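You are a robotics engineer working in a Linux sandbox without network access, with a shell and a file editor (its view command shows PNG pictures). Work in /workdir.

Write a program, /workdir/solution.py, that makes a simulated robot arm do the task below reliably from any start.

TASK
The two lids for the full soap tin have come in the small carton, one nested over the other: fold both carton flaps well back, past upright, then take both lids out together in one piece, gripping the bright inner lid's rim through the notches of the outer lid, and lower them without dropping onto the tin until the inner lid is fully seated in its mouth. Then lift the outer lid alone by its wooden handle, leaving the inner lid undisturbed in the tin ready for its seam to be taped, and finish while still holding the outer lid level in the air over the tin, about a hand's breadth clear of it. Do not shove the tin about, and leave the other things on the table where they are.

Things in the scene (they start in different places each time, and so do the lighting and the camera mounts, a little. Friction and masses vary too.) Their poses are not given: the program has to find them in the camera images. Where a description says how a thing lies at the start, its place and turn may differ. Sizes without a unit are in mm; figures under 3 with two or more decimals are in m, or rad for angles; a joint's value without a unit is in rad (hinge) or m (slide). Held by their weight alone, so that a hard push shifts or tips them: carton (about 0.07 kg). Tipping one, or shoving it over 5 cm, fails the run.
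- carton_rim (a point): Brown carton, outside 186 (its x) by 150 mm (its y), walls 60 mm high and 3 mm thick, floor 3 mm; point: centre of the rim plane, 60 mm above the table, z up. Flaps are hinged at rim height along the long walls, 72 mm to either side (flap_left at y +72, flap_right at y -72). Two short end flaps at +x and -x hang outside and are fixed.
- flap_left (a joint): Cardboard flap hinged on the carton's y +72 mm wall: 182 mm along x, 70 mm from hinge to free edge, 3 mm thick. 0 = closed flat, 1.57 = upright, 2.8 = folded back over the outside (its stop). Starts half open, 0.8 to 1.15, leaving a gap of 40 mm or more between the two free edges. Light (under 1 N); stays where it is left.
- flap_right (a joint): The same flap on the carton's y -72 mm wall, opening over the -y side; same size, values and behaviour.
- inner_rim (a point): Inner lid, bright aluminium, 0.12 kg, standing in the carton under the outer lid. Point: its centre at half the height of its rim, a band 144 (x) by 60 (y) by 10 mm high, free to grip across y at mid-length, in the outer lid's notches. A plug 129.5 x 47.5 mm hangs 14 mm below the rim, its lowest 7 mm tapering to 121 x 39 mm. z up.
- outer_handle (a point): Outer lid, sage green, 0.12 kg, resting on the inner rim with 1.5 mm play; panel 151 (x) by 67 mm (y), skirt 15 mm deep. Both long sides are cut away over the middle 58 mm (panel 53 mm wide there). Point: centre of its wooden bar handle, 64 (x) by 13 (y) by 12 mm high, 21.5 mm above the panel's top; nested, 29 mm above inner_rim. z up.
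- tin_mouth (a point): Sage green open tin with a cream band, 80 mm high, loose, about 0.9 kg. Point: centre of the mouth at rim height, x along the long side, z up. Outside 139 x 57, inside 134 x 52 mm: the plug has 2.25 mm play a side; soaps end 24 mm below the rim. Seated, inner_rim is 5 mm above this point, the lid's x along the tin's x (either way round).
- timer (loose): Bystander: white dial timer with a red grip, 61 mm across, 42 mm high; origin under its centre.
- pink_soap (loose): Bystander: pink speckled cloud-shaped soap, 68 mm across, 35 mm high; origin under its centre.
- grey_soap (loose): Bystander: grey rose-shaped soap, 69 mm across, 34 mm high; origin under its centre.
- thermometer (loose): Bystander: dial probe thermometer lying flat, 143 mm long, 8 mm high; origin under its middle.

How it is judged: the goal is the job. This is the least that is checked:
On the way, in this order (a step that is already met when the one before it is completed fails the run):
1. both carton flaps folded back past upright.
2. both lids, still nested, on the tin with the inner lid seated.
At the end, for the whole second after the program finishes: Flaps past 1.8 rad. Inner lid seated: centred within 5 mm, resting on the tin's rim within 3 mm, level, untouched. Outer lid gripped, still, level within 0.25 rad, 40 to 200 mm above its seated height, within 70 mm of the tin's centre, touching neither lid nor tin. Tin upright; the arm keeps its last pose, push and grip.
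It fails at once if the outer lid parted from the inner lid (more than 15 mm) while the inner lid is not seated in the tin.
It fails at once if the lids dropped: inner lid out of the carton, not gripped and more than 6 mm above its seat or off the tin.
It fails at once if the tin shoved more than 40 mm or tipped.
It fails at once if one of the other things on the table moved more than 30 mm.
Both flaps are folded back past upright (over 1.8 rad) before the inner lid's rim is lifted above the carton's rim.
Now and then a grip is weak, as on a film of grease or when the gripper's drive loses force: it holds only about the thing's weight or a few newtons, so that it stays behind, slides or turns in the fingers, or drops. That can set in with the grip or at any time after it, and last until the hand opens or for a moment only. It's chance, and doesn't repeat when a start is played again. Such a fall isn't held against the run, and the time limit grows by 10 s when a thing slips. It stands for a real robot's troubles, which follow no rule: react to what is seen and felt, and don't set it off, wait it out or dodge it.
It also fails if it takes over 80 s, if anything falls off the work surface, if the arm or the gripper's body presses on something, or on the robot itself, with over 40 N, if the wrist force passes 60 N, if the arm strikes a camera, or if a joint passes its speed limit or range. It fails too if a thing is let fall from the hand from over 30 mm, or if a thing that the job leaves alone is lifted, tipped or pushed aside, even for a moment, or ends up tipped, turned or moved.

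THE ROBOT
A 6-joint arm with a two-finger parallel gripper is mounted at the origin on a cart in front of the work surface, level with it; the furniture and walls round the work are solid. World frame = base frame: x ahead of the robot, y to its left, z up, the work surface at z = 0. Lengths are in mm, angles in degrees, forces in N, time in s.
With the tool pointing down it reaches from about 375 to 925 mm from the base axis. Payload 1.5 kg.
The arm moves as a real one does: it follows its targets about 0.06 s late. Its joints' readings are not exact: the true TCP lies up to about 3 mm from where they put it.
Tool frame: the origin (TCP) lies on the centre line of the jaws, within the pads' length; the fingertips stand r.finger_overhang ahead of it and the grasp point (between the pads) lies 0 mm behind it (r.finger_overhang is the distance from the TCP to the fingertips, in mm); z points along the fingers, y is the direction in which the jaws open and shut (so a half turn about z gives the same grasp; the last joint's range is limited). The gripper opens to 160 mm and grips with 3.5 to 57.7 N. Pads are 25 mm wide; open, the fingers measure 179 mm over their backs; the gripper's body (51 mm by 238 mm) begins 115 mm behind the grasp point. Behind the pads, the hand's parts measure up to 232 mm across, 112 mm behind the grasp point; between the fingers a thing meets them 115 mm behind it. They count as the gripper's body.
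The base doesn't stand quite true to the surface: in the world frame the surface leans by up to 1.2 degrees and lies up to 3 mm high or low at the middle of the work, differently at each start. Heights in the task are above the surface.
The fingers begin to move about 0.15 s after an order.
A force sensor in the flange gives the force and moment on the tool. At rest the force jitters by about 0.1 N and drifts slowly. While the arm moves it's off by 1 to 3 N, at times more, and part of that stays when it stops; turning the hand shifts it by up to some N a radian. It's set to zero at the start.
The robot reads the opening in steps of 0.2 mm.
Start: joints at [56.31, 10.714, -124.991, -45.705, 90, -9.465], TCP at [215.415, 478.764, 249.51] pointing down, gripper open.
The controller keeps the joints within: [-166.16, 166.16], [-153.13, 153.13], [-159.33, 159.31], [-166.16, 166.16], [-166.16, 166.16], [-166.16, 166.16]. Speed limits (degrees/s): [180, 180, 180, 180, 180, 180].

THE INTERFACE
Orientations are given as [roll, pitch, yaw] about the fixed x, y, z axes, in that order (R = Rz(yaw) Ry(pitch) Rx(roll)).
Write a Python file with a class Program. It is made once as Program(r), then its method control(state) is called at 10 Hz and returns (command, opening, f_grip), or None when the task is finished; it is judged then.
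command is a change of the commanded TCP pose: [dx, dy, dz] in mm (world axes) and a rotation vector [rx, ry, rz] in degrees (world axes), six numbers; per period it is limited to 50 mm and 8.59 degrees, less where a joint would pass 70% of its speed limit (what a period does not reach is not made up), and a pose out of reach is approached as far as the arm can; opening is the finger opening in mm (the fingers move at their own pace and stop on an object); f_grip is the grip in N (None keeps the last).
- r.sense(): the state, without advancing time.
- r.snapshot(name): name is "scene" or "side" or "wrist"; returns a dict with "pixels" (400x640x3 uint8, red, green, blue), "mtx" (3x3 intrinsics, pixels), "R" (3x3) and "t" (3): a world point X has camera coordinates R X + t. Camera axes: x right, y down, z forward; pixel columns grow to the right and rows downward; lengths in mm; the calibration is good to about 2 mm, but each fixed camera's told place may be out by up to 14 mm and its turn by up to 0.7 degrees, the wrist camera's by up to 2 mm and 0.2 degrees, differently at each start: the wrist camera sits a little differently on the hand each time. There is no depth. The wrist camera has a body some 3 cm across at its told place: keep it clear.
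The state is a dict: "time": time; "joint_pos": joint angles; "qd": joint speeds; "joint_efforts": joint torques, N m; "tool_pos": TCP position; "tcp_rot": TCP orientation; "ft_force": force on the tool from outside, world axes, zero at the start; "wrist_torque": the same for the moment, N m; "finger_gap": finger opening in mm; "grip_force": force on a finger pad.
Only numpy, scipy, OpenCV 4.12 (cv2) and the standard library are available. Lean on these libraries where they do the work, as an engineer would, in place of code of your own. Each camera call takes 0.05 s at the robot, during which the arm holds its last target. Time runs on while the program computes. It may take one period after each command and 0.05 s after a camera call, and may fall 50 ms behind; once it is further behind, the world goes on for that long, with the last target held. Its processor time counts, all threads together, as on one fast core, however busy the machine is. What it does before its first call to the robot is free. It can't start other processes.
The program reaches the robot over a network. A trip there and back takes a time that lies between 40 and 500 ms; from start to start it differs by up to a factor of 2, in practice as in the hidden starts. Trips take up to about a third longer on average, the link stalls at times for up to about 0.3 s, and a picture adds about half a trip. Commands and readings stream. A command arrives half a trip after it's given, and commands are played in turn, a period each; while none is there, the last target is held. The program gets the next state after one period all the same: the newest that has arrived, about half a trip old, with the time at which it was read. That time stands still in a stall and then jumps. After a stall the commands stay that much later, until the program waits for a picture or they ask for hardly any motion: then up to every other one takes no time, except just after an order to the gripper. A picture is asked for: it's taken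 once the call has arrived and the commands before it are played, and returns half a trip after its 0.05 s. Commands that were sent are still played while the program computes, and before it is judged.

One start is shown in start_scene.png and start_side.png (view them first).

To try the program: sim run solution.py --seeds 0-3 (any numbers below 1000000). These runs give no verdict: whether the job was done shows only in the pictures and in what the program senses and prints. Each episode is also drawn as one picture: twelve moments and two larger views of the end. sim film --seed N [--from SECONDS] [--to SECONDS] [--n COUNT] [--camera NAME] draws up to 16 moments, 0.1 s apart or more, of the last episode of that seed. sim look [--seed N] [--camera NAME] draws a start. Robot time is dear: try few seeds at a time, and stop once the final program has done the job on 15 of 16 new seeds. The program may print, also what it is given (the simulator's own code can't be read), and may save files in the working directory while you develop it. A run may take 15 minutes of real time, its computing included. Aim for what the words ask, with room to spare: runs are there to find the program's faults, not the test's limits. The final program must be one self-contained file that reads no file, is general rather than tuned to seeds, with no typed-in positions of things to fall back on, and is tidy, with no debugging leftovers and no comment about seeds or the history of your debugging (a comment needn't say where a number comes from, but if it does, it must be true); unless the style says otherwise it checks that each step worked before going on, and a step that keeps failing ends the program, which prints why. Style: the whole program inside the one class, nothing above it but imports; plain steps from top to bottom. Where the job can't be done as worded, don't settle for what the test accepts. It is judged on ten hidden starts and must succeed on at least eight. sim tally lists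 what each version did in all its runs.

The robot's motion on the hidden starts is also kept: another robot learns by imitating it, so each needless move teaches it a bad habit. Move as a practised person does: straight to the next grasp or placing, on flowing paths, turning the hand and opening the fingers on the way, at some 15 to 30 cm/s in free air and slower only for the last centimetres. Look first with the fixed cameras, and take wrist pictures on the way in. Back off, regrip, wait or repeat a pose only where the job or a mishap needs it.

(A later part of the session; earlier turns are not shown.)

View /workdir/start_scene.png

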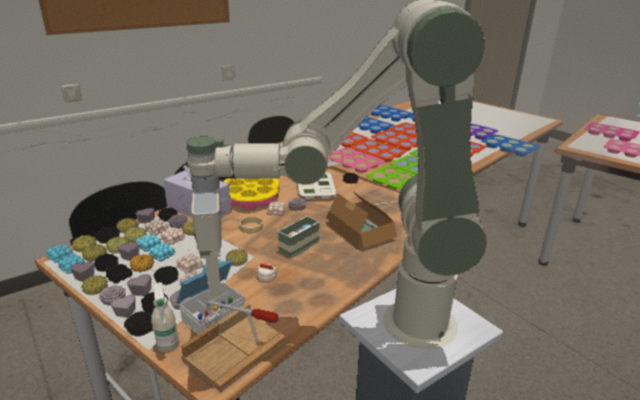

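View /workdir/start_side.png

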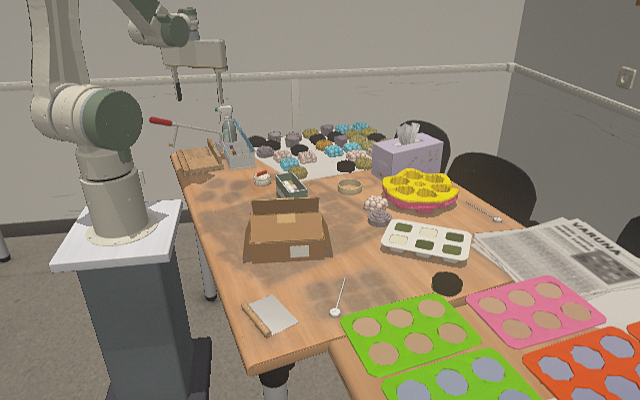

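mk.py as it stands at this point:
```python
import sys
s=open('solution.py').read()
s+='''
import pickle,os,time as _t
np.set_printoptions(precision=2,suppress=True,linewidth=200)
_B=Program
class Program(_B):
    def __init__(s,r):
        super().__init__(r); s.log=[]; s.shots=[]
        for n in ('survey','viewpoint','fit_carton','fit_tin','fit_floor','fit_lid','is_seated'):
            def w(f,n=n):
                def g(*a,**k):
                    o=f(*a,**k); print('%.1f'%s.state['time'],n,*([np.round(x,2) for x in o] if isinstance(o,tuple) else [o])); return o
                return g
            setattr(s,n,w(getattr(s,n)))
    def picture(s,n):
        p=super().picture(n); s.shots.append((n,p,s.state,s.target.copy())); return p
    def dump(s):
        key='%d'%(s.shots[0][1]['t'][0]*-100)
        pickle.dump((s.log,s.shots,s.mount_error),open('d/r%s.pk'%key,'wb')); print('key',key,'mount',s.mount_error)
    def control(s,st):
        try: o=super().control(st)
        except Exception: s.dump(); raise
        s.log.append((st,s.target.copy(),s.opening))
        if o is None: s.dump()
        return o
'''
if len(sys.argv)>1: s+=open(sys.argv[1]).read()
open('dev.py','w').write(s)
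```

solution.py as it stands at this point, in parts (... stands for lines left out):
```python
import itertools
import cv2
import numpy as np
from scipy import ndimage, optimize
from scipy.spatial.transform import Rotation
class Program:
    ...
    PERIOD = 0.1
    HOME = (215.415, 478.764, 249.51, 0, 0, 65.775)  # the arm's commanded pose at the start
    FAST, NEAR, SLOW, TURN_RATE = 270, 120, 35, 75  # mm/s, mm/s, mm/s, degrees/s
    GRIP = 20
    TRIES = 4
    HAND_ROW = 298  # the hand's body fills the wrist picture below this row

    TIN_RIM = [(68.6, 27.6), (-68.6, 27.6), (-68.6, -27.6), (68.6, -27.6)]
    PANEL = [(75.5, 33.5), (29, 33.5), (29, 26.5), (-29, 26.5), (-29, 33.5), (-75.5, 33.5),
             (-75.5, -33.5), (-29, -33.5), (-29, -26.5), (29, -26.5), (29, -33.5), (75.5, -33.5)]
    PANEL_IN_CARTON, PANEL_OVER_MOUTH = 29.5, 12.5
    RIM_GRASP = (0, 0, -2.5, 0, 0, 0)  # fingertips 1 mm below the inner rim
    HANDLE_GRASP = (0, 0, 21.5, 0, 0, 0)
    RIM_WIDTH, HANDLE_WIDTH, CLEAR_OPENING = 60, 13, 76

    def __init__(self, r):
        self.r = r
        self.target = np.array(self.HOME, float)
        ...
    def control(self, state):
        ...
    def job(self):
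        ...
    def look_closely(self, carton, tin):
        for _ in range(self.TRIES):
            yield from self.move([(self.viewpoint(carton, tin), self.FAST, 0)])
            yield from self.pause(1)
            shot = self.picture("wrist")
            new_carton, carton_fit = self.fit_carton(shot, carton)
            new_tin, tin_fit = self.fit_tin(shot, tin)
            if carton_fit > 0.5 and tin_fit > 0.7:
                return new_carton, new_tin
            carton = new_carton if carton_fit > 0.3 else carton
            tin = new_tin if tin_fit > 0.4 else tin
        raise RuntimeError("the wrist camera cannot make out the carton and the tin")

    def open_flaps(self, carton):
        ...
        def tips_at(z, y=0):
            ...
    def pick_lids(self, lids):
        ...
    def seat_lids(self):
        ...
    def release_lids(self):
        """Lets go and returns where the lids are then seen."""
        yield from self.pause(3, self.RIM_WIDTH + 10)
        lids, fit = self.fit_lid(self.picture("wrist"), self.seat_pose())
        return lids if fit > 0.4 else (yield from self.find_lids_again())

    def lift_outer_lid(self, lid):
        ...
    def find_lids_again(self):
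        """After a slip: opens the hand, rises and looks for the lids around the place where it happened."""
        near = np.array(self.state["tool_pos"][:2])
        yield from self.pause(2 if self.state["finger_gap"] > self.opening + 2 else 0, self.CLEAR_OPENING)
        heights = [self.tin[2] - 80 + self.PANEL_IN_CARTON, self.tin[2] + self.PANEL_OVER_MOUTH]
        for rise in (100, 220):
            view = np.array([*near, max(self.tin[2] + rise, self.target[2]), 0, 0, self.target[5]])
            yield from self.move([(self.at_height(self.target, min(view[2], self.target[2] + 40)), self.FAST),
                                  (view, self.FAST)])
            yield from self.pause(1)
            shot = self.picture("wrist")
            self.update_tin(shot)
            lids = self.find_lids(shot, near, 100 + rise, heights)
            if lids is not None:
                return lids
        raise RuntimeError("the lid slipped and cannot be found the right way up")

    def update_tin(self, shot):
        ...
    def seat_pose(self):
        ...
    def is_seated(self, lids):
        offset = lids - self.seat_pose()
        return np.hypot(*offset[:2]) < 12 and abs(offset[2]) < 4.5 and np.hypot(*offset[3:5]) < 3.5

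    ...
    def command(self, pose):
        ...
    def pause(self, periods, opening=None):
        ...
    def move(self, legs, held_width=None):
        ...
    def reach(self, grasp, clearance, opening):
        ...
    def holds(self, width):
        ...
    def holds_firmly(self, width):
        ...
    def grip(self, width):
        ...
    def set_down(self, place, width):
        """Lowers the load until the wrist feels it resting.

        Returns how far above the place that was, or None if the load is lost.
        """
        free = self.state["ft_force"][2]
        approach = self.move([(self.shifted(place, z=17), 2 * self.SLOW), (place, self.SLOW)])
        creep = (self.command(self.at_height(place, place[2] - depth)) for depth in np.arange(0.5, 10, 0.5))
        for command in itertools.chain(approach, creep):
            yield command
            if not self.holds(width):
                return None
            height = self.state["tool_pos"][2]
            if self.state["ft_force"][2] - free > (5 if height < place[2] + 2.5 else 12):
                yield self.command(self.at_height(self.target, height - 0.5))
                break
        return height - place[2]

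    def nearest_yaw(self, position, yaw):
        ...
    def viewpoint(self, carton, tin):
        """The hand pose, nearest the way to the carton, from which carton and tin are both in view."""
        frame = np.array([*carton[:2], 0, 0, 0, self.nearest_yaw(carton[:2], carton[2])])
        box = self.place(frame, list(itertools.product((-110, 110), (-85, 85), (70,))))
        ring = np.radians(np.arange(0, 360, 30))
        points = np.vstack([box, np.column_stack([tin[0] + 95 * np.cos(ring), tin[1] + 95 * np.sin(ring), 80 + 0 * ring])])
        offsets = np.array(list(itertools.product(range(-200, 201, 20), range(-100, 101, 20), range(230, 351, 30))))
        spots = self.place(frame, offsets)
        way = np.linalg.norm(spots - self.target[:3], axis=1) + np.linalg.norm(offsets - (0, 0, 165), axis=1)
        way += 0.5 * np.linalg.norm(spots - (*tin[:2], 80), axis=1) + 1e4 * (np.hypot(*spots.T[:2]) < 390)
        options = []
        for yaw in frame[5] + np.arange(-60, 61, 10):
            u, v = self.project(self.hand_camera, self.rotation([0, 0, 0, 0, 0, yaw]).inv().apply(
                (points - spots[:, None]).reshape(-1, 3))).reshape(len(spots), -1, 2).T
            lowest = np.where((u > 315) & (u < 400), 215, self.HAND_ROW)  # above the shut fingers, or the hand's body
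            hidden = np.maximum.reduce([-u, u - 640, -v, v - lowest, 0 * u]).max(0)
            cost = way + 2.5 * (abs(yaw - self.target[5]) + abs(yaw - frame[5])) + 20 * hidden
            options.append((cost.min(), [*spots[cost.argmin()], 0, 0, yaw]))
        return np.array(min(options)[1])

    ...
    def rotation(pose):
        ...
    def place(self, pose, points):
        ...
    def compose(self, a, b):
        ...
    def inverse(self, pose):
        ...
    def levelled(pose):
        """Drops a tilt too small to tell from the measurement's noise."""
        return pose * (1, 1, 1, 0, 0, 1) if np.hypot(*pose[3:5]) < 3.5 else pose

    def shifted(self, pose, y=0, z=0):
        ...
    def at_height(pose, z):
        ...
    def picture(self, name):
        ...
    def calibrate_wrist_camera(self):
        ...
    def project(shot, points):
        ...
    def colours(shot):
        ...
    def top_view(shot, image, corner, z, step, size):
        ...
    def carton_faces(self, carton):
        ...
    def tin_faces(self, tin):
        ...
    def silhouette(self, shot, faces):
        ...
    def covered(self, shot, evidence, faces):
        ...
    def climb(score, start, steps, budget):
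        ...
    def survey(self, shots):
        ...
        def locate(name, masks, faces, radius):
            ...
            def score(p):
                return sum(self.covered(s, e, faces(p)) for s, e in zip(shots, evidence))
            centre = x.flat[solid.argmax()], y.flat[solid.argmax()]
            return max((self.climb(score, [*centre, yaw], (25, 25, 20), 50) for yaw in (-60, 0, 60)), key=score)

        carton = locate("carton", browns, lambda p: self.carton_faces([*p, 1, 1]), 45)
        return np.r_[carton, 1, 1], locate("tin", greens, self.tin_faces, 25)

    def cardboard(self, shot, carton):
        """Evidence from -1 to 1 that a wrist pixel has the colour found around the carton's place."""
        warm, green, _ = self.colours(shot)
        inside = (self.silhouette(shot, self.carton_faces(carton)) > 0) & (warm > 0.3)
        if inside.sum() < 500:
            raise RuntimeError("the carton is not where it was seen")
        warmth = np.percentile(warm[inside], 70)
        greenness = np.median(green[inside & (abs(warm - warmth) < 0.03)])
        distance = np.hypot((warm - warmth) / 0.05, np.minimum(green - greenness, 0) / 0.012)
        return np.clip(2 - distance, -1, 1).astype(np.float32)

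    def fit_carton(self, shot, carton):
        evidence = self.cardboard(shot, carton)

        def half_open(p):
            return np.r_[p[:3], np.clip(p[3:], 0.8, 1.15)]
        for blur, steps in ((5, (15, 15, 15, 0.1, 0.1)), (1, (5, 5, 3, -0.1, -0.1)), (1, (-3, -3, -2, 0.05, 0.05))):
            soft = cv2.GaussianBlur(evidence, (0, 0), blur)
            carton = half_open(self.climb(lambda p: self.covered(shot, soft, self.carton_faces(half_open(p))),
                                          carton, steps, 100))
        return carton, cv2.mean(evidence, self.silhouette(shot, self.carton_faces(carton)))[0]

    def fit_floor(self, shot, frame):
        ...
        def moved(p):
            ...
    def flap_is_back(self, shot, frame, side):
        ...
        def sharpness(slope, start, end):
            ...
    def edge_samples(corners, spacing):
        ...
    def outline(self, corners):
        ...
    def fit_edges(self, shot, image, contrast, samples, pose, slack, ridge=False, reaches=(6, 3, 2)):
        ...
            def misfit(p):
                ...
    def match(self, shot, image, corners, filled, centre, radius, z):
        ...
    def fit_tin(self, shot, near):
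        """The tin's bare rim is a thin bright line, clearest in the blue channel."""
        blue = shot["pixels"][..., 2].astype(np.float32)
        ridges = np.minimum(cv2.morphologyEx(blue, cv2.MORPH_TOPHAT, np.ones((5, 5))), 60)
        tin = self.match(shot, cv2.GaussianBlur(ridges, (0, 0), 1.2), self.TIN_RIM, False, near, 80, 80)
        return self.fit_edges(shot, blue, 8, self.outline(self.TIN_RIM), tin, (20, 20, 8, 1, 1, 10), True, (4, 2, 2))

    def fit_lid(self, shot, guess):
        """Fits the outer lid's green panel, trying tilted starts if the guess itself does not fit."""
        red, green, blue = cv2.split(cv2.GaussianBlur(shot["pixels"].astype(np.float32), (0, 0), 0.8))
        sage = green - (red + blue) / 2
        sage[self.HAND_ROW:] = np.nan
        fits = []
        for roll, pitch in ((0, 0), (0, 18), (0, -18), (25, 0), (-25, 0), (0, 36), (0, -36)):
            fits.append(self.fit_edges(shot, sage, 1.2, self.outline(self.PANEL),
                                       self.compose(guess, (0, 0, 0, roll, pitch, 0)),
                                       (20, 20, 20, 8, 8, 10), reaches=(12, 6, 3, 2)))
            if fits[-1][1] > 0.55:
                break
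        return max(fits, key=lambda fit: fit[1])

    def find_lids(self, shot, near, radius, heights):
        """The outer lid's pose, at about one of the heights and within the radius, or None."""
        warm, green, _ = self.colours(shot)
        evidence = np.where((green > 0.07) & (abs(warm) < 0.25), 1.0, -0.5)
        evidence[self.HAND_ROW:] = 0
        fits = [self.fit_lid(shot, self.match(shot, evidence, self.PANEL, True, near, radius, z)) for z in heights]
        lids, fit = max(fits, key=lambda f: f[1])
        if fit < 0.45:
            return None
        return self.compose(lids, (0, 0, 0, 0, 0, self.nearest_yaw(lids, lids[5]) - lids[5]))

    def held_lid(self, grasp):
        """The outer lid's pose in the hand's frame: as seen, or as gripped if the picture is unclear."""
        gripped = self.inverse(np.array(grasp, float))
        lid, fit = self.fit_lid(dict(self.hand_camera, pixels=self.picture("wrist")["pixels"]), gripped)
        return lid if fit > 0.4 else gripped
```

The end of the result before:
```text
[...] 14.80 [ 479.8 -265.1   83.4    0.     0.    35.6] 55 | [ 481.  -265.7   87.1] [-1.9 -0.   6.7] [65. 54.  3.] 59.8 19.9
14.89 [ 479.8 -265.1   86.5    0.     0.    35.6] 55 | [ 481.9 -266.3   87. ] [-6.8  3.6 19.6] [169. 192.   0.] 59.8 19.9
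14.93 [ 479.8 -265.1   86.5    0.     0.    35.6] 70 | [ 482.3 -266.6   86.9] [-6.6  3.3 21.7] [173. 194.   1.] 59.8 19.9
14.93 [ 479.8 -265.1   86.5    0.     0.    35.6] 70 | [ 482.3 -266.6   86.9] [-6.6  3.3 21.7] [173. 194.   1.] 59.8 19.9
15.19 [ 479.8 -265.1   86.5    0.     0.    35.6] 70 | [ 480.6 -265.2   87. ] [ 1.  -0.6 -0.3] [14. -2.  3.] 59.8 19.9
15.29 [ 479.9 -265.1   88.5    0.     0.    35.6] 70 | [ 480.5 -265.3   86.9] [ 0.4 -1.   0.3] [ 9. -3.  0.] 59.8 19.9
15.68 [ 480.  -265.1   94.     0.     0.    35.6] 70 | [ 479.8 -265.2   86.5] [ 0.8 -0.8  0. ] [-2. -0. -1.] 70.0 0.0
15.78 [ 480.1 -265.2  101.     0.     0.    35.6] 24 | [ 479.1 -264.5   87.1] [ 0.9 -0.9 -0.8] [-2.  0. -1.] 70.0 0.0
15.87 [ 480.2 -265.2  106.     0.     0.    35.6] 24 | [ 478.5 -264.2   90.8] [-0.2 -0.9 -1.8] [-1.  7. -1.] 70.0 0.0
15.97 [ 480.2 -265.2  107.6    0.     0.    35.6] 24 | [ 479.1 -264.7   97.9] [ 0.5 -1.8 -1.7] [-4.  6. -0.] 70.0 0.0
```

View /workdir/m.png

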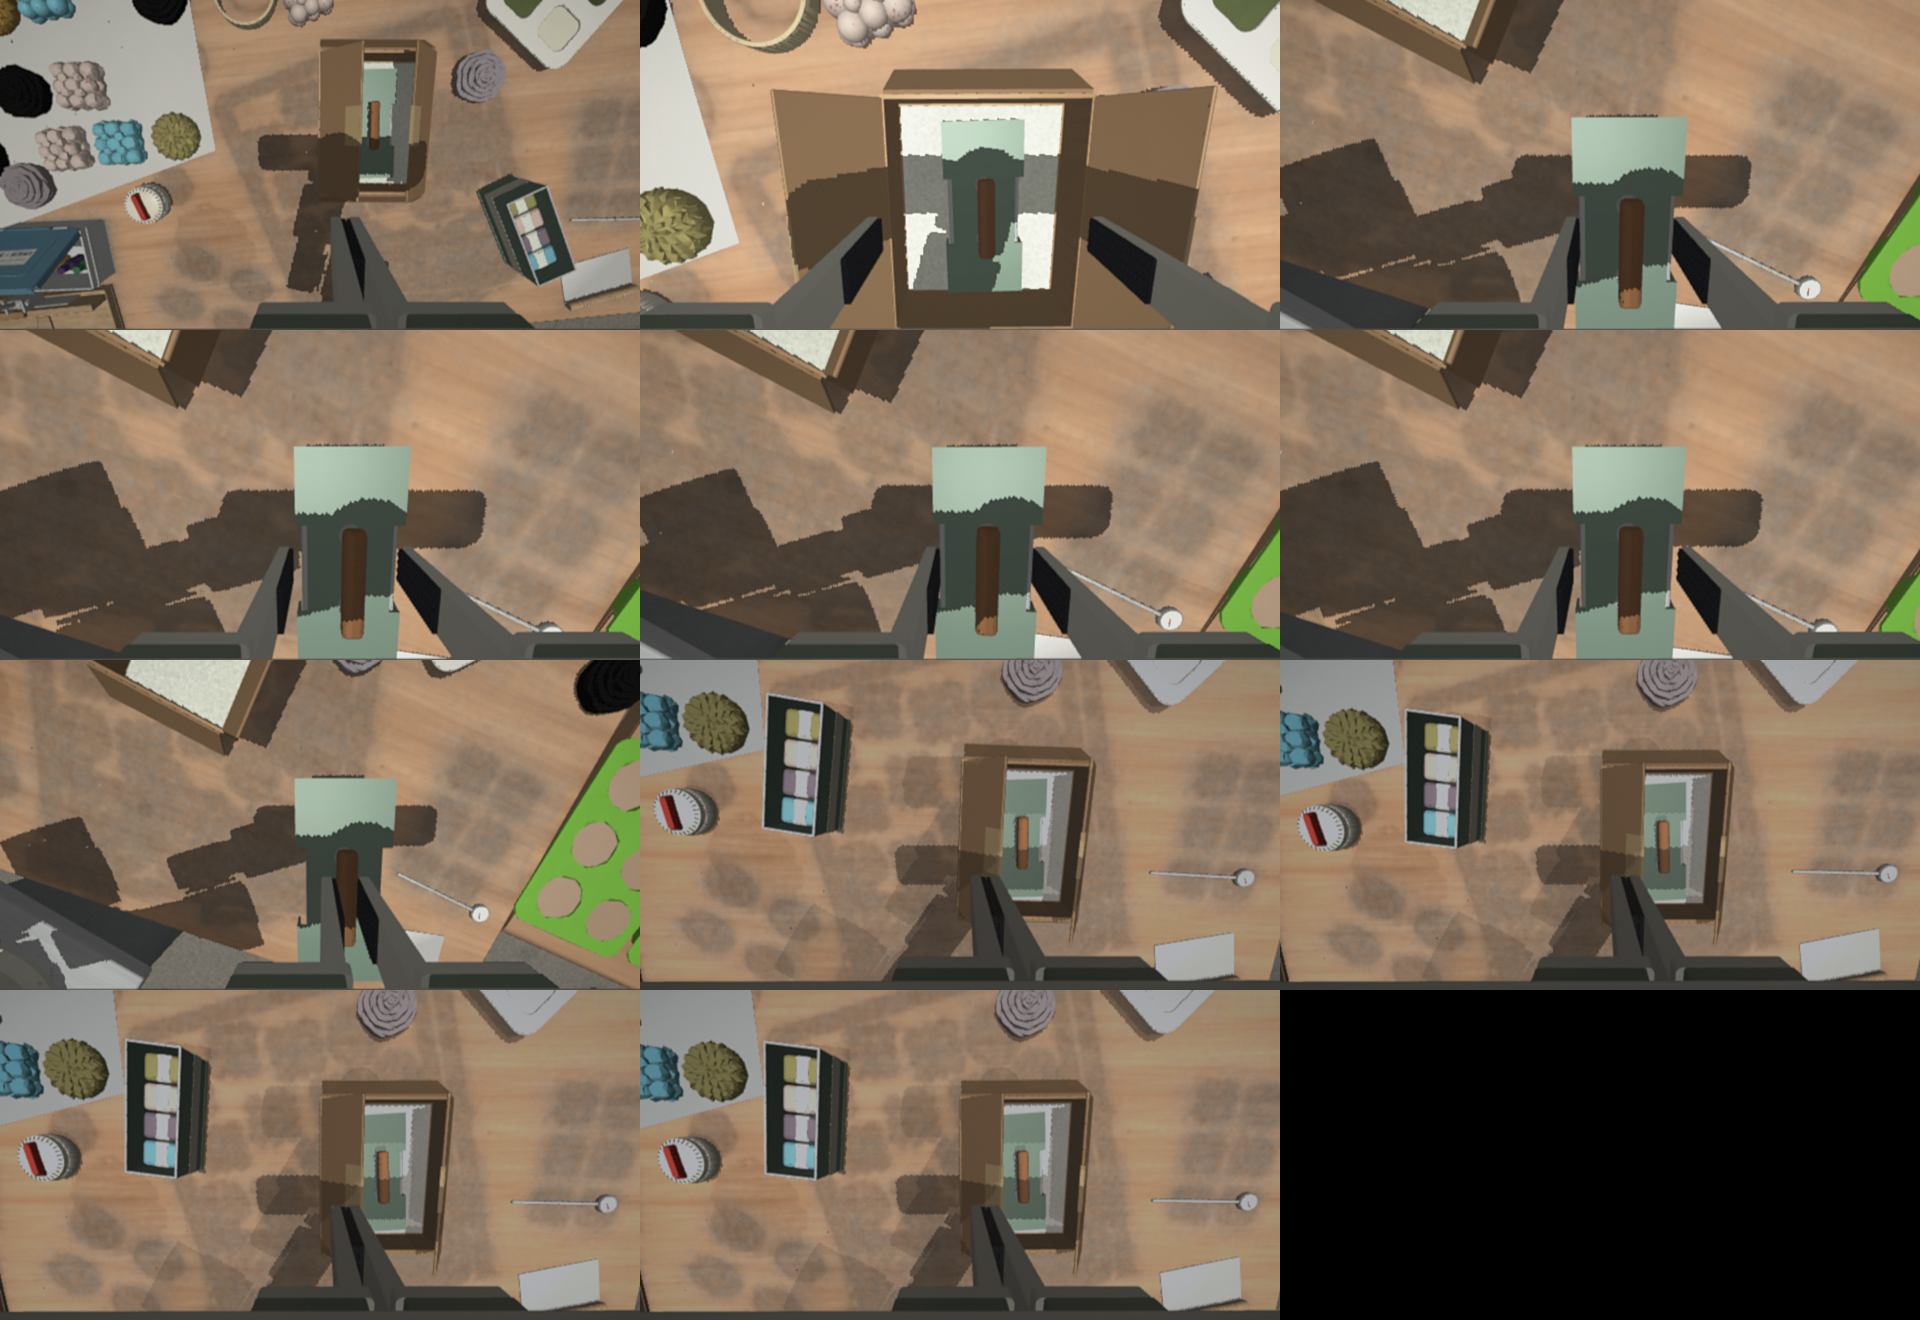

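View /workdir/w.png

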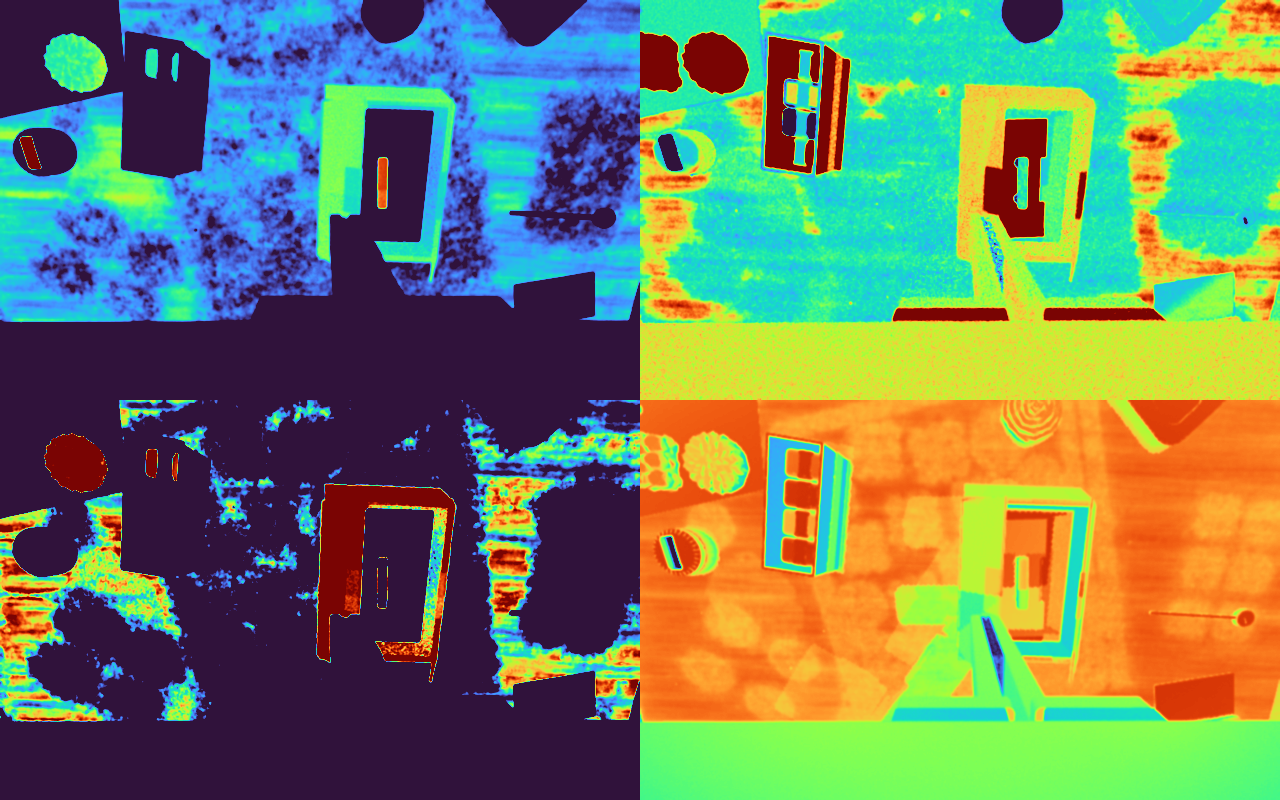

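```bash
cd /workdir; python3 - <<'E'
s=open('solution.py').read()
def rep(a,b):
    global s
    assert s.count(a)==1,a
    s=s.replace(a,b)
def span(a,b,t):
    global s
    i=s.index(a); j=s.index(b,i) if b else len(s); s=s[:i]+t+s[j:]
span("    def cardboard","    def fit_carton",'''    def cardboard(self, shot, carton):
        """Evidence from -1 to 1 that a wrist pixel has the colour found around the carton's place."""
        warm, green, light = self.colours(shot)
        inside = (self.silhouette(shot, self.carton_faces(carton)) > 0) & (warm > 0.3)
        if inside.sum() < 500:
            raise RuntimeError("the carton is not where it was seen")
        warmth = np.percentile(warm[inside], 70)
        typical = inside & (abs(warm - warmth) < 0.03)
        shade = np.clip(np.median(light[typical]) - light, 0, 1)  # colours fade in deep shade
        distance = np.hypot((warm - warmth) / 0.05, np.minimum(green - np.median(green[typical]), 0) / 0.012)
        evidence = np.clip(2 - distance / (1 + shade), -1, 1).astype(np.float32)
        evidence[self.HAND_ROW:] = 0
        cv2.fillConvexPoly(evidence, np.array(self.SHUT_FINGERS), 0)
        return evidence

''')
rep("this row\n","this row\n    SHUT_FINGERS = [(327, 212), (364, 212), (412, 300), (327, 300)]  # their outline in the wrist picture\n")
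rep("carton_fit > 0.5 and","carton_fit > 0.4 and")
rep("carton_fit > 0.3 else","carton_fit > 0.2 else")
rep("def fit_lid(self, shot, guess):","def fit_lid(self, shot, guess, roll_slack=8):")
rep("(20, 20, 20, 8, 8, 10)","(20, 20, 20, roll_slack, 8, 10)")
rep('''["pixels"]), gripped)''','''["pixels"]), gripped, 0.1)''')
rep('''self.picture("wrist"), self.seat_pose())''','''self.picture("wrist"), self.seat_pose(), 0.1)''')
rep('''if the guess itself does not fit."""''','''if the guess itself does not fit.

        Roll shows only if the panel's rear edge is in view: close to the hand, give it little slack.
        """''')
rep("itertools.product((-110, 110), (-85, 85), (70,))","itertools.product((-105, 105), range(-80, 81, 40), (70,))")
open('solution.py','w').write(s)
E
cat > touch.txt <<'E'
    def pick_lids(s,lids):
        top=s.compose(s.levelled(lids),(0,0,38.5,0,0,0))
        yield from s.move([(s.shifted(top,z=14),60,4)]); yield from s.pause(6)
        yield from s.move([(s.shifted(top,z=5),30)]); yield from s.pause(4); f=s.state['ft_force'][2]
        for k in range(30):
            yield s.command(s.shifted(s.target,z=-0.4))
            if s.state['ft_force'][2]-f>4: break
        print('TOUCH',s.state['tool_pos'][2]-top[2],s.state['ft_force'][2]-f)
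        raise RuntimeError('probe')
E
python3 mk.py touch.txt; mkdir -p keep; cp d/r* keep/; sim run dev.py --seeds 4-6
```

```text
seed 4: ran (11.75 s, 0.38 s of it while the program computed)
  peaks (forces smoothed over 0.04 s; joint_speed as a share of its limit): {'wrist_N': 8.96, 'joint_speed': 0.3}
  printed:
    0.4 survey [ 504.9  -128.95   16.48    1.      1.  ] [513.88 146.11  -1.69]
    0.7 viewpoint [419.   -50.08 290.     0.     0.     6.48]
    3.6 fit_carton [ 507.63 -125.77   14.67    1.02    0.98] 0.87
    3.6 fit_tin [518.44 141.04  80.82   0.22   0.28   6.96] 1.0
    6.6 fit_lid [ 507.77 -127.21   31.55   -1.75    1.33   17.79] 1.0
    6.6 fit_floor [ 506.03 -126.9     2.05    0.      0.     14.44]
    TOUCH 0.7160689000624387 4.398412438818099
    Stopped: probe
    key 59533 mount [ 0.42 -1.11  1.33]
seed 5: ran (11.37 s, 0.38 s of it while the program computed)
  peaks (forces smoothed over 0.04 s; joint_speed as a share of its limit): {'wrist_N': 12.53, 'joint_speed': 0.48}
  printed:
    0.5 survey [503.11  97.14 -17.47   1.     1.  ] [ 497.32 -147.9    47.01]
    0.8 viewpoint [466.02  45.91 230.     0.     0.    12.53]
    3.3 fit_carton [503.83  83.9  -17.85   1.15   1.08] 0.83
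    3.3 fit_tin [ 501.51 -157.87   74.54    0.5    -0.25   45.52] 1.0
    6.0 fit_lid [500.67  83.85  28.89   3.27  -0.55 165.  ] 0.96
    6.0 fit_floor [502.67  84.76  -0.61   0.     0.   -18.09]
    TOUCH 1.0487706319456578 6.401890943381899
    Stopped: probe
    key 57006 mount [ 0.68 -1.79 -0.04]
seed 6: ran (12.66 s, 0.34 s of it while the program computed)
  peaks (forces smoothed over 0.04 s; joint_speed as a share of its limit): {'wrist_N': 10.21, 'joint_speed': 0.26}
  printed:
    0.4 survey [ 458.38 -292.78  -18.06    1.      1.  ] [575.77 126.14 -51.51]
    0.7 viewpoint [ 394.29 -166.71  320.      0.      0.    -18.06]
    3.9 fit_carton [ 445.04 -303.66  -15.22    0.89    1.15] 0.89
    3.9 fit_tin [558.   114.23  82.98   0.45  -0.75 126.59] 1.0
    7.1 fit_lid [ 447.74 -314.28   31.87   -1.01   -1.02  167.21] 1.0
    7.1 fit_floor [ 442.89 -303.58    2.37    0.      0.    -15.  ]
    TOUCH -0.19175525027100093 5.896114027666721
    Stopped: probe
    key 59037 mount [ 0.96  0.11 -1.54]
seed 4 drawn, picture: /workdir/pics/film_19_4.png
seed 5 drawn, picture: /workdir/pics/film_19_5.png
seed 6 drawn, picture: /workdir/pics/film_19_6.png
3 run
```

```bash
cd /workdir; cp d/r* keep/; cat > t7.py <<'E'
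import pickle,glob,cv2,numpy as np
from solution import *
np.set_printoptions(precision=2,suppress=True,linewidth=200)
P=Program(None)
truth={59533:32.27,57006:29.94,59037:31.68}
I=[]
for f in sorted(glob.glob('keep/r*')):
    k=int(f[6:-3]); n,s,st,P.target=pickle.load(open(f,'rb'))[1][4]
    l=P.find_lids(s,P.target[:2],60,[29.5]); l[3:5]=0
    r,g,b=cv2.split(cv2.GaussianBlur(s['pixels'].astype(np.float32),(0,0),.8))
    print(k,truth.get(k))
    for nm,im,c in (('lin',g-(r+b)/2,1.2),('norm',100*(g-(r+b)/2)/(g+5),1.),('g-r',100*(g-r)/(g+5),1.)):
        im[298:]=np.nan; o=[]
        for rs,ps in((8,8),(.1,8),(.1,.3)):
            p,q=P.fit_edges(s,im,c,P.outline(P.PANEL),l,(20,20,20,rs,ps,10),reaches=(6,3,2)); o+=[p[:5],round(q,2)]
        print('  ',nm,*o)
    cm=lambda a,lo,hi:cv2.applyColorMap(np.clip((a-lo)/(hi-lo)*255,0,255).astype(np.uint8),cv2.COLORMAP_TURBO)
    I.append(np.vstack([x[100:310,270:420] for x in (s['pixels'][...,::-1],cm(g-(r+b)/2,-5,25),cm(100*(g-(r+b)/2)/(g+5),-3,15))]))
cv2.imwrite('m.png',cv2.resize(np.hstack(I),None,fx=1.8,fy=1.8))
E
python3 t7.py
```

View /workdir/m.png

```text
57006 29.94
   lin [500.67  83.85  28.9   -3.37   0.52] 0.96 [500.59  83.69  29.39  -0.     0.26] 0.91 [500.59  83.7   29.56   0.     0.03] 0.92
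   norm [500.7   84.02  29.15  -4.89   0.32] 0.92 [500.59  83.72  29.12   0.     0.06] 0.88 [500.59  83.71  29.04   0.    -0.  ] 0.87
   g-r [500.55  83.95  28.64  -4.61   0.54] 0.95 [500.46  83.69  28.77   0.     0.02] 0.92 [500.47  83.69  28.77   0.     0.01] 0.91
57577 None
   lin [ 471.88 -142.8    29.71    1.19    0.51] 0.91 [ 471.89 -142.78   29.3     0.      0.87] 0.92 [ 471.76 -142.79   29.7     0.01    0.16] 0.91
   norm [ 471.74 -143.05   29.06    2.26   -0.18] 0.99 [ 471.73 -143.02   28.21    0.01    0.54] 0.94 [ 471.66 -143.05   28.38    0.01    0.08] 0.95
   g-r [ 471.46 -142.99   32.77    6.18    0.13] 0.96 [ 471.74 -143.04   28.32    0.01    0.68] 0.89 [ 471.64 -143.06   28.5     0.01    0.1 ] 0.91
58582 None
   lin [602.03 127.    27.04   0.35   1.46] 0.99 [602.03 127.02  26.99   0.     1.49] 0.99 [601.86 127.01  27.97   0.01   0.27] 0.97
   norm [601.91 127.01  26.91   0.6    1.71] 0.97 [601.91 127.03  26.83   0.     1.77] 0.97 [601.69 127.03  27.93   0.01   0.33] 0.96
   g-r [601.9  126.98  26.88   0.51   1.67] 0.96 [601.87 126.99  26.9    0.     1.68] 0.97 [601.65 127.    27.88   0.01   0.32] 0.95
59037 31.68
   lin [ 447.74 -314.29   31.86    1.04    1.03] 1.0 [ 447.75 -314.26   31.56    0.01    1.2 ] 1.0 [ 447.63 -314.17   32.21    0.01    0.28] 1.0
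   norm [ 447.82 -314.36   31.21    1.25    1.11] 0.99 [ 447.86 -314.3    30.94    0.01    1.35] 0.99 [ 447.69 -314.2    31.69    0.01    0.29] 0.99
   g-r [ 447.67 -314.33   34.32    5.99    0.38] 0.91 [ 448.29 -313.67   33.99   -0.      4.7 ] 0.75 [ 447.69 -314.21   31.58    0.01    0.28] 0.97
59533 32.27
   lin [ 507.77 -127.22   31.56   -1.61    1.32] 1.0 [ 507.78 -127.3    31.83   -0.      1.38] 0.97 [ 507.71 -127.31   32.09   -0.      0.18] 0.91
   norm [ 507.64 -127.25   30.67   -2.44    1.86] 0.99 [ 507.67 -127.39   30.88   -0.      1.53] 0.92 [ 507.59 -127.44   30.96    0.      0.2 ] 0.88
   g-r [ 507.65 -127.28   30.72   -2.06    1.71] 0.98 [ 507.68 -127.4    30.87   -0.      1.47] 0.93 [ 507.6  -127.44   30.9     0.      0.18] 0.89
59905 None
   lin [ 476.83 -247.84   23.57    0.31   -0.24] 1.0 [ 476.84 -247.83   23.5     0.     -0.19] 1.0 [ 476.82 -247.84   23.33   -0.     -0.04] 1.0
   norm [ 476.79 -247.92   23.46    0.54    1.44] 0.83 [ 476.77 -247.89   23.33    0.      1.5 ] 0.83 [ 476.75 -247.9    23.19    0.      0.1 ] 0.83
   g-r [ 476.79 -248.     22.75    0.27    0.46] 0.98 [ 476.82 -248.     22.66    0.      0.48] 0.98 [ 476.7  -247.91   22.87    0.      0.08] 0.96
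59921 None
   lin [596.81 -10.03  25.44  -0.25   0.07] 1.0 [596.81 -10.04  25.48  -0.     0.03] 1.0 [596.82 -10.04  25.48  -0.     0.02] 1.0
   norm [596.97 -10.09  25.16   1.21   0.34] 0.91 [596.91 -10.03  25.     0.     0.7 ] 0.96 [596.82 -10.03  25.32   0.     0.1 ] 0.92
   g-r [596.86 -10.11  25.13   1.55   0.27] 0.91 [596.84 -10.03  24.88   0.     0.8 ] 0.96 [596.72 -10.05  25.29   0.01   0.13] 0.99
```

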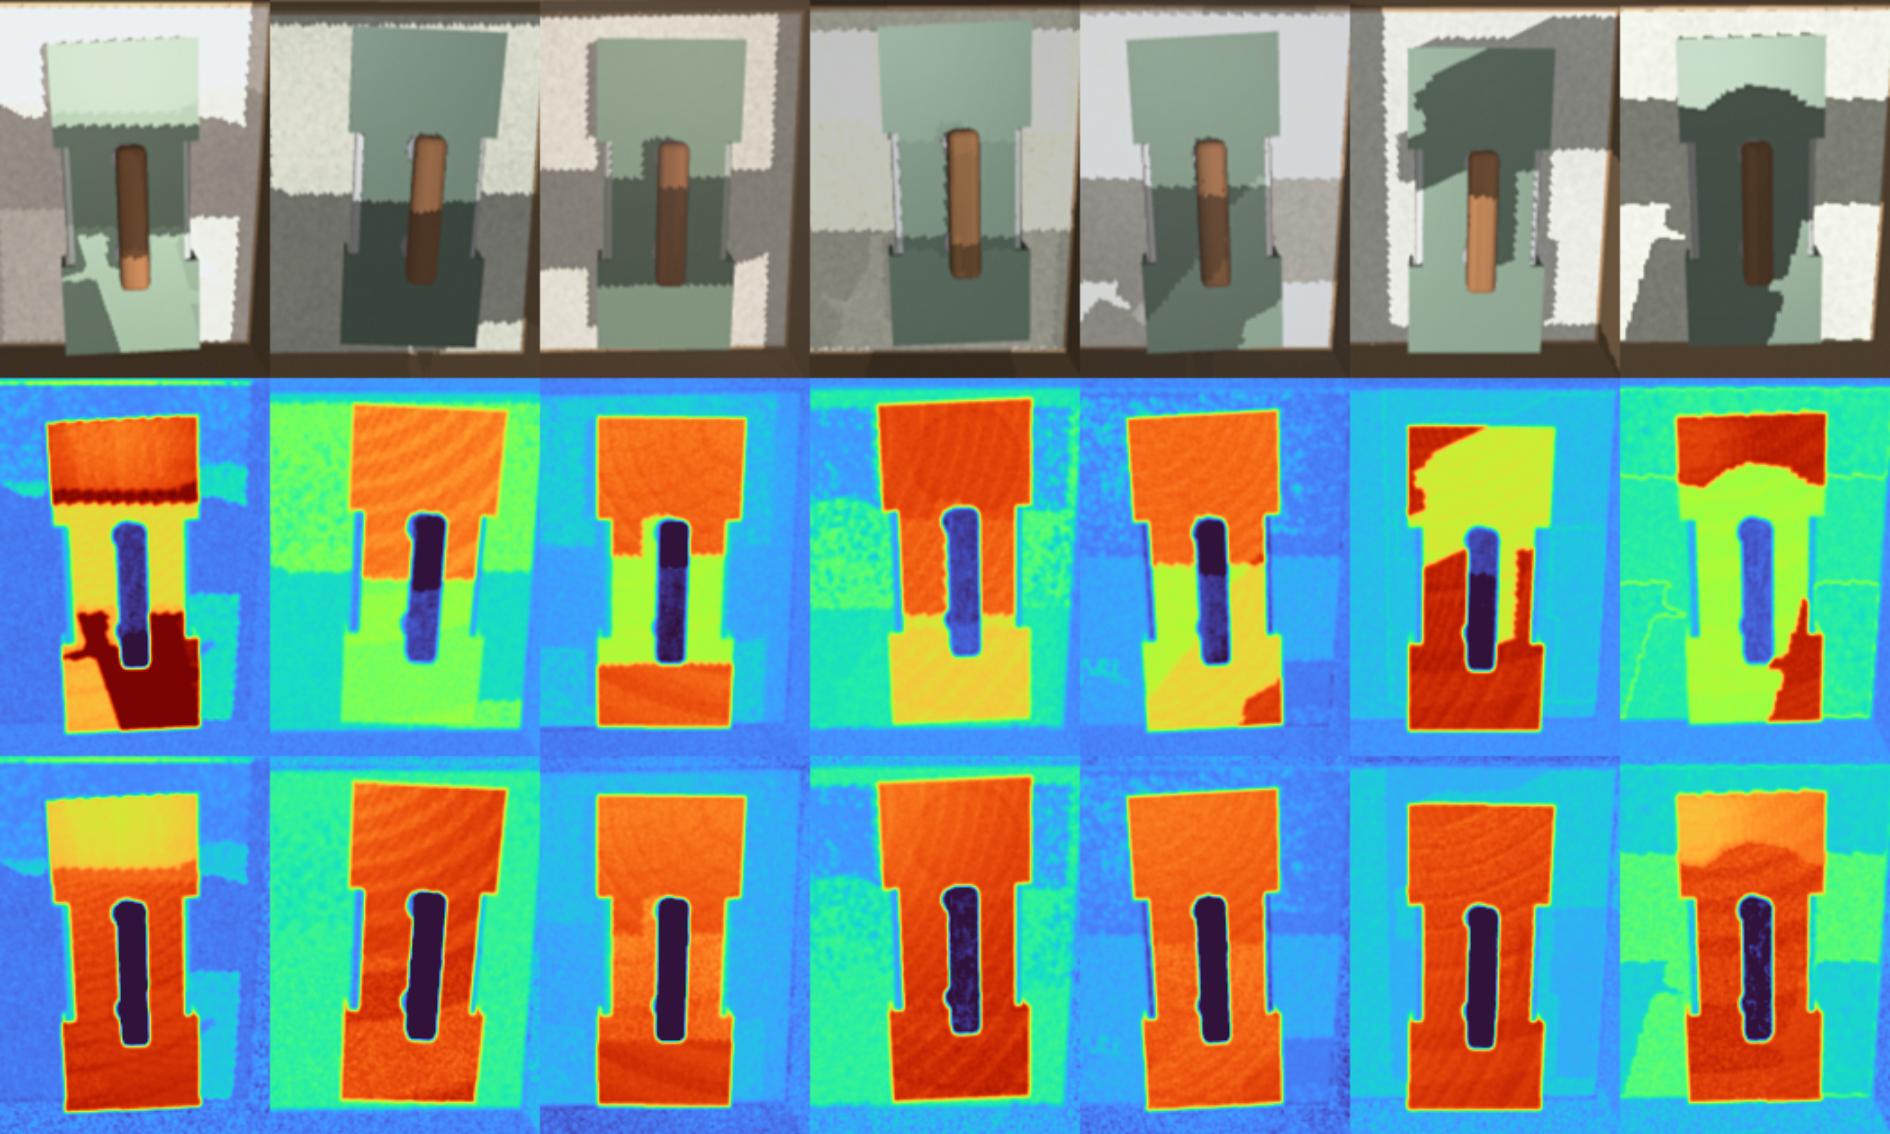

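```bash
cd /workdir; cat > t8.py <<'E'
import pickle,glob,cv2,numpy as np
from solution import *
np.set_printoptions(precision=3,suppress=True,linewidth=200)
P=Program(None)
for f in sorted(glob.glob('keep/r*')):
    n,s,st,P.target=pickle.load(open(f,'rb'))[1][4]
    l=P.find_lids(s,P.target[:2],60,[29.5]); w,g,_=P.colours(s)
    def at(pts):
        u=P.project(s,P.place(l,pts)).astype(int); return w[u[:,1],u[:,0]],g[u[:,1],u[:,0]]
    a=at([(x,y,0) for x in range(-70,71,5) for y in(-20,20)]); b=at([(x,y,-26) for x in range(-60,61,5) for y in(-48,48)])
    print('lid w',np.percentile(a[0],[5,95]),'g',np.percentile(a[1],[5,95]),'paper g',np.percentile(b[1],[5,95]),'hand',np.median(w[345:]).round(3),np.median(g[345:]).round(3),'med',np.median(w[:298]).round(3),np.median(g[:298]).round(3))
E
python3 t8.py
```

```text
lid w [0.005 0.021] g [0.084 0.142] paper g [-0.004  0.02 ] hand 0.122 0.033 med 0.382 0.033
lid w [-0.059 -0.044] g [0.123 0.145] paper g [0.034 0.042] hand 0.064 0.028 med 0.373 0.013
lid w [0.03  0.046] g [0.115 0.139] paper g [0.011 0.018] hand 0.138 0.031 med 0.4 0.016
lid w [-0.049 -0.037] g [0.119 0.146] paper g [0.006 0.041] hand 0.061 0.03 med 0.387 0.026
lid w [-0.028 -0.018] g [0.117 0.128] paper g [-0.001  0.013] hand 0.083 0.027 med 0.377 0.018
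lid w [-0.03  -0.017] g [0.127 0.141] paper g [0.012 0.022] hand 0.091 0.023 med 0.387 0.012
lid w [-0.029 -0.008] g [0.097 0.143] paper g [0.022 0.049] hand 0.09 0.04 med 0.422 0.022
```

```bash
cd /workdir; python3 - <<'E'
s=open('solution.py').read()
def rep(a,b):
    global s
    assert s.count(a)==1,a
    s=s.replace(a,b)
rep("(0, 0, -2.5, 0, 0, 0)  # fingertips 1 mm below the inner rim","(0, 0, -1, 0, 0, 0)  # fingertips just above the rim's lower edge, so that they miss the tin")
s=s.replace("68.6","68.5").replace("27.6","27.5")
rep("roll_slack=8):","may_roll=False):")
rep("(20, 20, 20, roll_slack, 8, 10)","(20, 20, 20, 8 if may_roll else 0.1, 8, 10)")
rep("gripped, 0.1)","gripped)")
rep("self.seat_pose(), 0.1)","self.seat_pose())")
rep("Roll shows only if the panel's rear edge is in view: close to the hand, give it little slack.","Roll shows poorly from above, so it is left free only for a lid that has fallen.")
rep("for roll, pitch in ((0, 0), (0, 18), (0, -18), (25, 0), (-25, 0), (0, 36), (0, -36)):","for roll, pitch in [(0, 0), (0, 18), (0, -18), (0, 36), (0, -36)] + may_roll * [(25, 0), (-25, 0)]:")
rep("radius, heights):","radius, heights, may_roll=False):")
rep("""        fits = [self.fit_lid(shot, self.match(shot, evidence, self.PANEL, True, near, radius, z)) for z in heights]
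        lids, fit = max(fits, key=lambda f: f[1])
""","""        guesses = [self.match(shot, evidence, self.PANEL, True, near, radius, z) for z in heights]
        lids, fit = max((self.fit_lid(shot, guess, may_roll) for guess in guesses), key=lambda f: f[1])
""")
rep("100 + rise, heights)","100 + rise, heights, may_roll=True)")
rep("(place, self.SLOW)])","(self.shifted(place, z=0.5), self.SLOW)])")
rep("np.arange(0.5, 10, 0.5)","np.arange(0, 10, 0.5)")
rep('''        return pose * (1, 1, 1, 0, 0, 1) if np.hypot(*pose[3:5]) < 3.5 else pose
''','''        return pose * (1, 1, 1, abs(pose[3]) > 7, abs(pose[4]) > 3, 1)
''')
rep("and np.hypot(*offset[3:5]) < 3.5","and not self.levelled(lids)[3:5].any()")
open('solution.py','w').write(s)
E
cat > summ.py <<'E'
import pickle,glob,sys,os,numpy as np
np.set_printoptions(precision=1,suppress=True,linewidth=200)
for f in sorted(glob.glob('d/r*'),key=os.path.getmtime)[-int(sys.argv[1]):]:
    L,S,m=pickle.load(open(f,'rb'))
    o=np.array([l[2] for l in L]);F=np.array([l[0]['ft_force'] for l in L]);T=np.array([l[0]['time'] for l in L]);G=np.array([l[0]['grip_force'] for l in L]);Z=np.array([l[0]['tool_pos'][2] for l in L])
    fl=np.flatnonzero((o==160)&(T>2)); i=np.flatnonzero(o==70)
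    if not len(i): print(f,'none'); continue
    i=i[0]; t0=S[5][2]['time']; j=np.searchsorted(T,t0); f0=S[5][2]['ft_force']
    d=F[j:i+6]-f0
    print(f,'T %.1f'%T[-1],'flap grip %.1f'%G[fl[0]:fl[-1]+4].max(),'seat t %.1f'%(T[i]-t0),'lat %.1f fz %.1f'%(np.hypot(*d[:-8,:2].T).max(),d[:,2].max()),'z contact %.1f'%Z[i],'rel',S[6][2]['tool_pos'][2].round(1))
E
python3 mk.py; sim run dev.py --seeds 4-11 | grep -v -e survey -e viewpoint -e printed -e drawn; python3 summ.py 8
```

```text
seed 4: ran (16.15 s, 0.38 s of it while the program computed)
  peaks (forces smoothed over 0.04 s; joint_speed as a share of its limit): {'wrist_N': 9.33, 'joint_speed': 0.3}
    3.6 fit_carton [ 507.46 -125.99   14.55    1.02    0.99] 0.88
    3.6 fit_tin [518.38 140.73  81.58   0.35   0.3    6.95] 1.0
    6.6 fit_lid [ 507.78 -127.32   31.9    -0.      1.32   17.78] 0.97
    6.6 fit_floor [ 506.38 -126.14    2.4     0.      0.     14.36]
    10.4 fit_lid [-0.27 -0.78  1.14 -0.    0.47  0.04] 0.7
    12.6 fit_lid [519.44 139.92  93.99  -0.     0.34   7.03] 0.7
    12.6 is_seated True
    14.8 fit_lid [  0.2    0.29 -21.17  -0.     0.58   0.05] 0.65
    Done: inner lid seated, outer lid held over the tin.
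    key 59533 mount [ 0.41 -1.12  1.36]
seed 5: ran (15.43 s, 0.43 s of it while the program computed)
  peaks (forces smoothed over 0.04 s; joint_speed as a share of its limit): {'wrist_N': 12.63, 'joint_speed': 0.55}
    3.4 fit_carton [503.66  84.09 -18.15   1.15   1.08] 0.83
    3.4 fit_tin [ 501.59 -157.36   75.33    0.3    -0.27   45.62] 1.0
    6.1 fit_lid [500.58  83.66  29.31   0.    -0.53 164.98] 0.92
    6.1 fit_floor [502.74  84.79  -0.19   0.     0.   -18.3 ]
    9.9 fit_lid [-0.25  1.49  0.91  0.    0.07 -0.01] 0.67
    11.9 fit_lid [ 501.49 -156.72   88.44    0.     -0.91   45.52] 0.7
    11.9 is_seated True
    14.1 fit_lid [  0.07   0.34 -21.64   0.    -0.78  -0.1 ] 0.64
    Done: inner lid seated, outer lid held over the tin.
    key 57006 mount [ 0.67 -1.78 -0.09]
seed 6: ran (21.12 s, 0.53 s of it while the program computed)
  peaks (forces smoothed over 0.04 s; joint_speed as a share of its limit): {'wrist_N': 9.24, 'joint_speed': 0.31}
    4.0 fit_carton [ 444.76 -303.36  -14.8     0.9     1.14] 0.88
    4.0 fit_tin [557.78 113.75  83.73   0.31  -0.71 126.58] 1.0
    7.2 fit_lid [ 447.75 -314.25   31.46   -0.01   -1.31  167.2 ] 1.0
    7.2 fit_floor [ 443.11 -303.66    1.96    0.      0.    -14.91]
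    10.1 fit_tin [601.85  34.81  80.14  -0.01   0.    36.75] 0.07
    10.1 fit_lid [ 446.59 -312.8    31.15   -0.61   -0.81  167.24] 1.0
    10.1 fit_lid [ 446.6  -312.8    31.18   -0.44   -0.87  167.24] 1.0
    10.1 is_seated False
    The lids are not seated: taking them again.
    15.1 fit_lid [-0.55 -0.2   0.77  0.    0.48  0.02] 0.69
    17.6 fit_lid [558.79 113.53  94.55  -0.     0.24 -53.41] 0.69
    17.6 is_seated True
    19.8 fit_lid [ -0.17   0.04 -21.39  -0.     0.3    0.13] 0.63
    Done: inner lid seated, outer lid held over the tin.
    key 59037 mount [ 0.94  0.1  -1.54]
seed 7: ran (15.61 s, 0.38 s of it while the program computed)
  peaks (forces smoothed over 0.04 s; joint_speed as a share of its limit): {'wrist_N': 15.22, 'joint_speed': 0.39}
    3.1 fit_carton [423.03 131.4   -2.94   0.96   0.97] 0.92
    3.1 fit_tin [ 443.93 -235.29   75.71   -0.35   -0.43  124.34] 1.0
    5.9 fit_lid [420.07 126.76  30.35  -0.     0.53 177.02] 0.85
    5.9 fit_floor [421.63 132.65   0.85   0.     0.    -3.02]
    9.9 fit_lid [-0.24  1.31  1.6  -0.   -0.89  0.21] 0.67
    12.0 fit_lid [ 445.79 -235.24   88.34    0.      0.16  -55.51] 0.69
    12.0 is_seated True
    14.3 fit_lid [  0.17   0.62 -21.22   0.    -0.21   0.12] 0.64
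    Done: inner lid seated, outer lid held over the tin.
    key 57576 mount [-0.04 -0.11 -0.75]
seed 8: ran (16.95 s, 0.37 s of it while the program computed)
  peaks (forces smoothed over 0.04 s; joint_speed as a share of its limit): {'wrist_N': 9.1, 'joint_speed': 0.24}
    4.1 fit_carton [ 513.3  -252.11    0.93    1.01    0.91] 0.86
    4.1 fit_tin [570.54  99.35  77.11   0.11   0.04  69.39] 1.0
    7.1 fit_lid [ 510.47 -258.56   27.35    0.     -0.1     2.96] 0.88
    7.1 fit_floor [ 511.75 -254.03   -2.15    0.      0.      0.36]
    11.4 fit_lid [-0.13  0.05  1.38 -0.   -0.03 -0.  ] 0.69
    13.4 fit_lid [571.53  99.53  89.85   0.    -0.22  69.36] 0.69
    13.4 is_seated True
    15.6 fit_lid [  0.05   0.17 -21.25  -0.    -0.11  -0.06] 0.64
    Done: inner lid seated, outer lid held over the tin.
    key 60799 mount [-0.43  0.39 -0.88]
seed 9: ran (15.75 s, 0.36 s of it while the program computed)
  peaks (forces smoothed over 0.04 s; joint_speed as a share of its limit): {'wrist_N': 6.78, 'joint_speed': 0.41}
    3.1 fit_carton [431.24  56.77   9.2    0.92   0.89] 0.91
    3.1 fit_tin [ 560.22 -344.09   79.93    0.37    0.08  107.91] 1.0
    6.0 fit_lid [434.3   60.15  28.89  -0.     0.89   7.06] 1.0
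    6.0 fit_floor [429.85  54.59  -0.61   0.     0.     9.08]
    10.2 fit_lid [-0.06  1.51  0.77 -0.    0.22  0.15] 0.67
    12.3 fit_lid [ 562.39 -344.42   92.68   -0.     -0.77  -71.97] 0.7
    12.3 is_seated True
    14.4 fit_lid [ -0.13  -0.14 -22.01  -0.    -0.74  -0.  ] 0.64
    Done: inner lid seated, outer lid held over the tin.
    key 58712 mount [ 1.17 -0.16 -0.61]
seed 10: ran (1.81 s, 0.07 s of it while the program computed)
  peaks (forces smoothed over 0.04 s; joint_speed as a share of its limit): {'wrist_N': 0.13, 'joint_speed': 0.0}
    Stopped: the fixed cameras cannot find the tin
    key 57392 mount [0. 0. 0.]
seed 11: ran (1.73 s, 0.07 s of it while the program computed)
  peaks (forces smoothed over 0.04 s; joint_speed as a share of its limit): {'wrist_N': 0.42, 'joint_speed': 0.0}
    Stopped: the fixed cameras cannot find the tin
    key 58128 mount [0. 0. 0.]
8 run
d/r57006.pk T 13.9 flap grip 1.1 seat t 1.5 lat 1.0 fz 12.1 z contact 87.3 rel 86.0
d/r59533.pk T 14.5 flap grip 1.2 seat t 1.6 lat 1.0 fz 10.0 z contact 92.9 rel 91.9
d/r57576.pk T 14.1 flap grip 1.0 seat t 1.5 lat 2.0 fz 12.4 z contact 86.7 rel 85.4
d/r59037.pk T 19.6 flap grip 1.2 seat t 6.8 lat 4.2 fz 9.4 z contact 93.9 rel 127.7
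d/r57392.pk none
d/r58128.pk none
d/r60799.pk T 15.4 flap grip 1.0 seat t 1.5 lat 0.7 fz 10.7 z contact 88.8 rel 87.6
d/r58712.pk T 14.3 flap grip 1.3 seat t 1.5 lat 1.3 fz 9.5 z contact 92.0 rel 90.2
```

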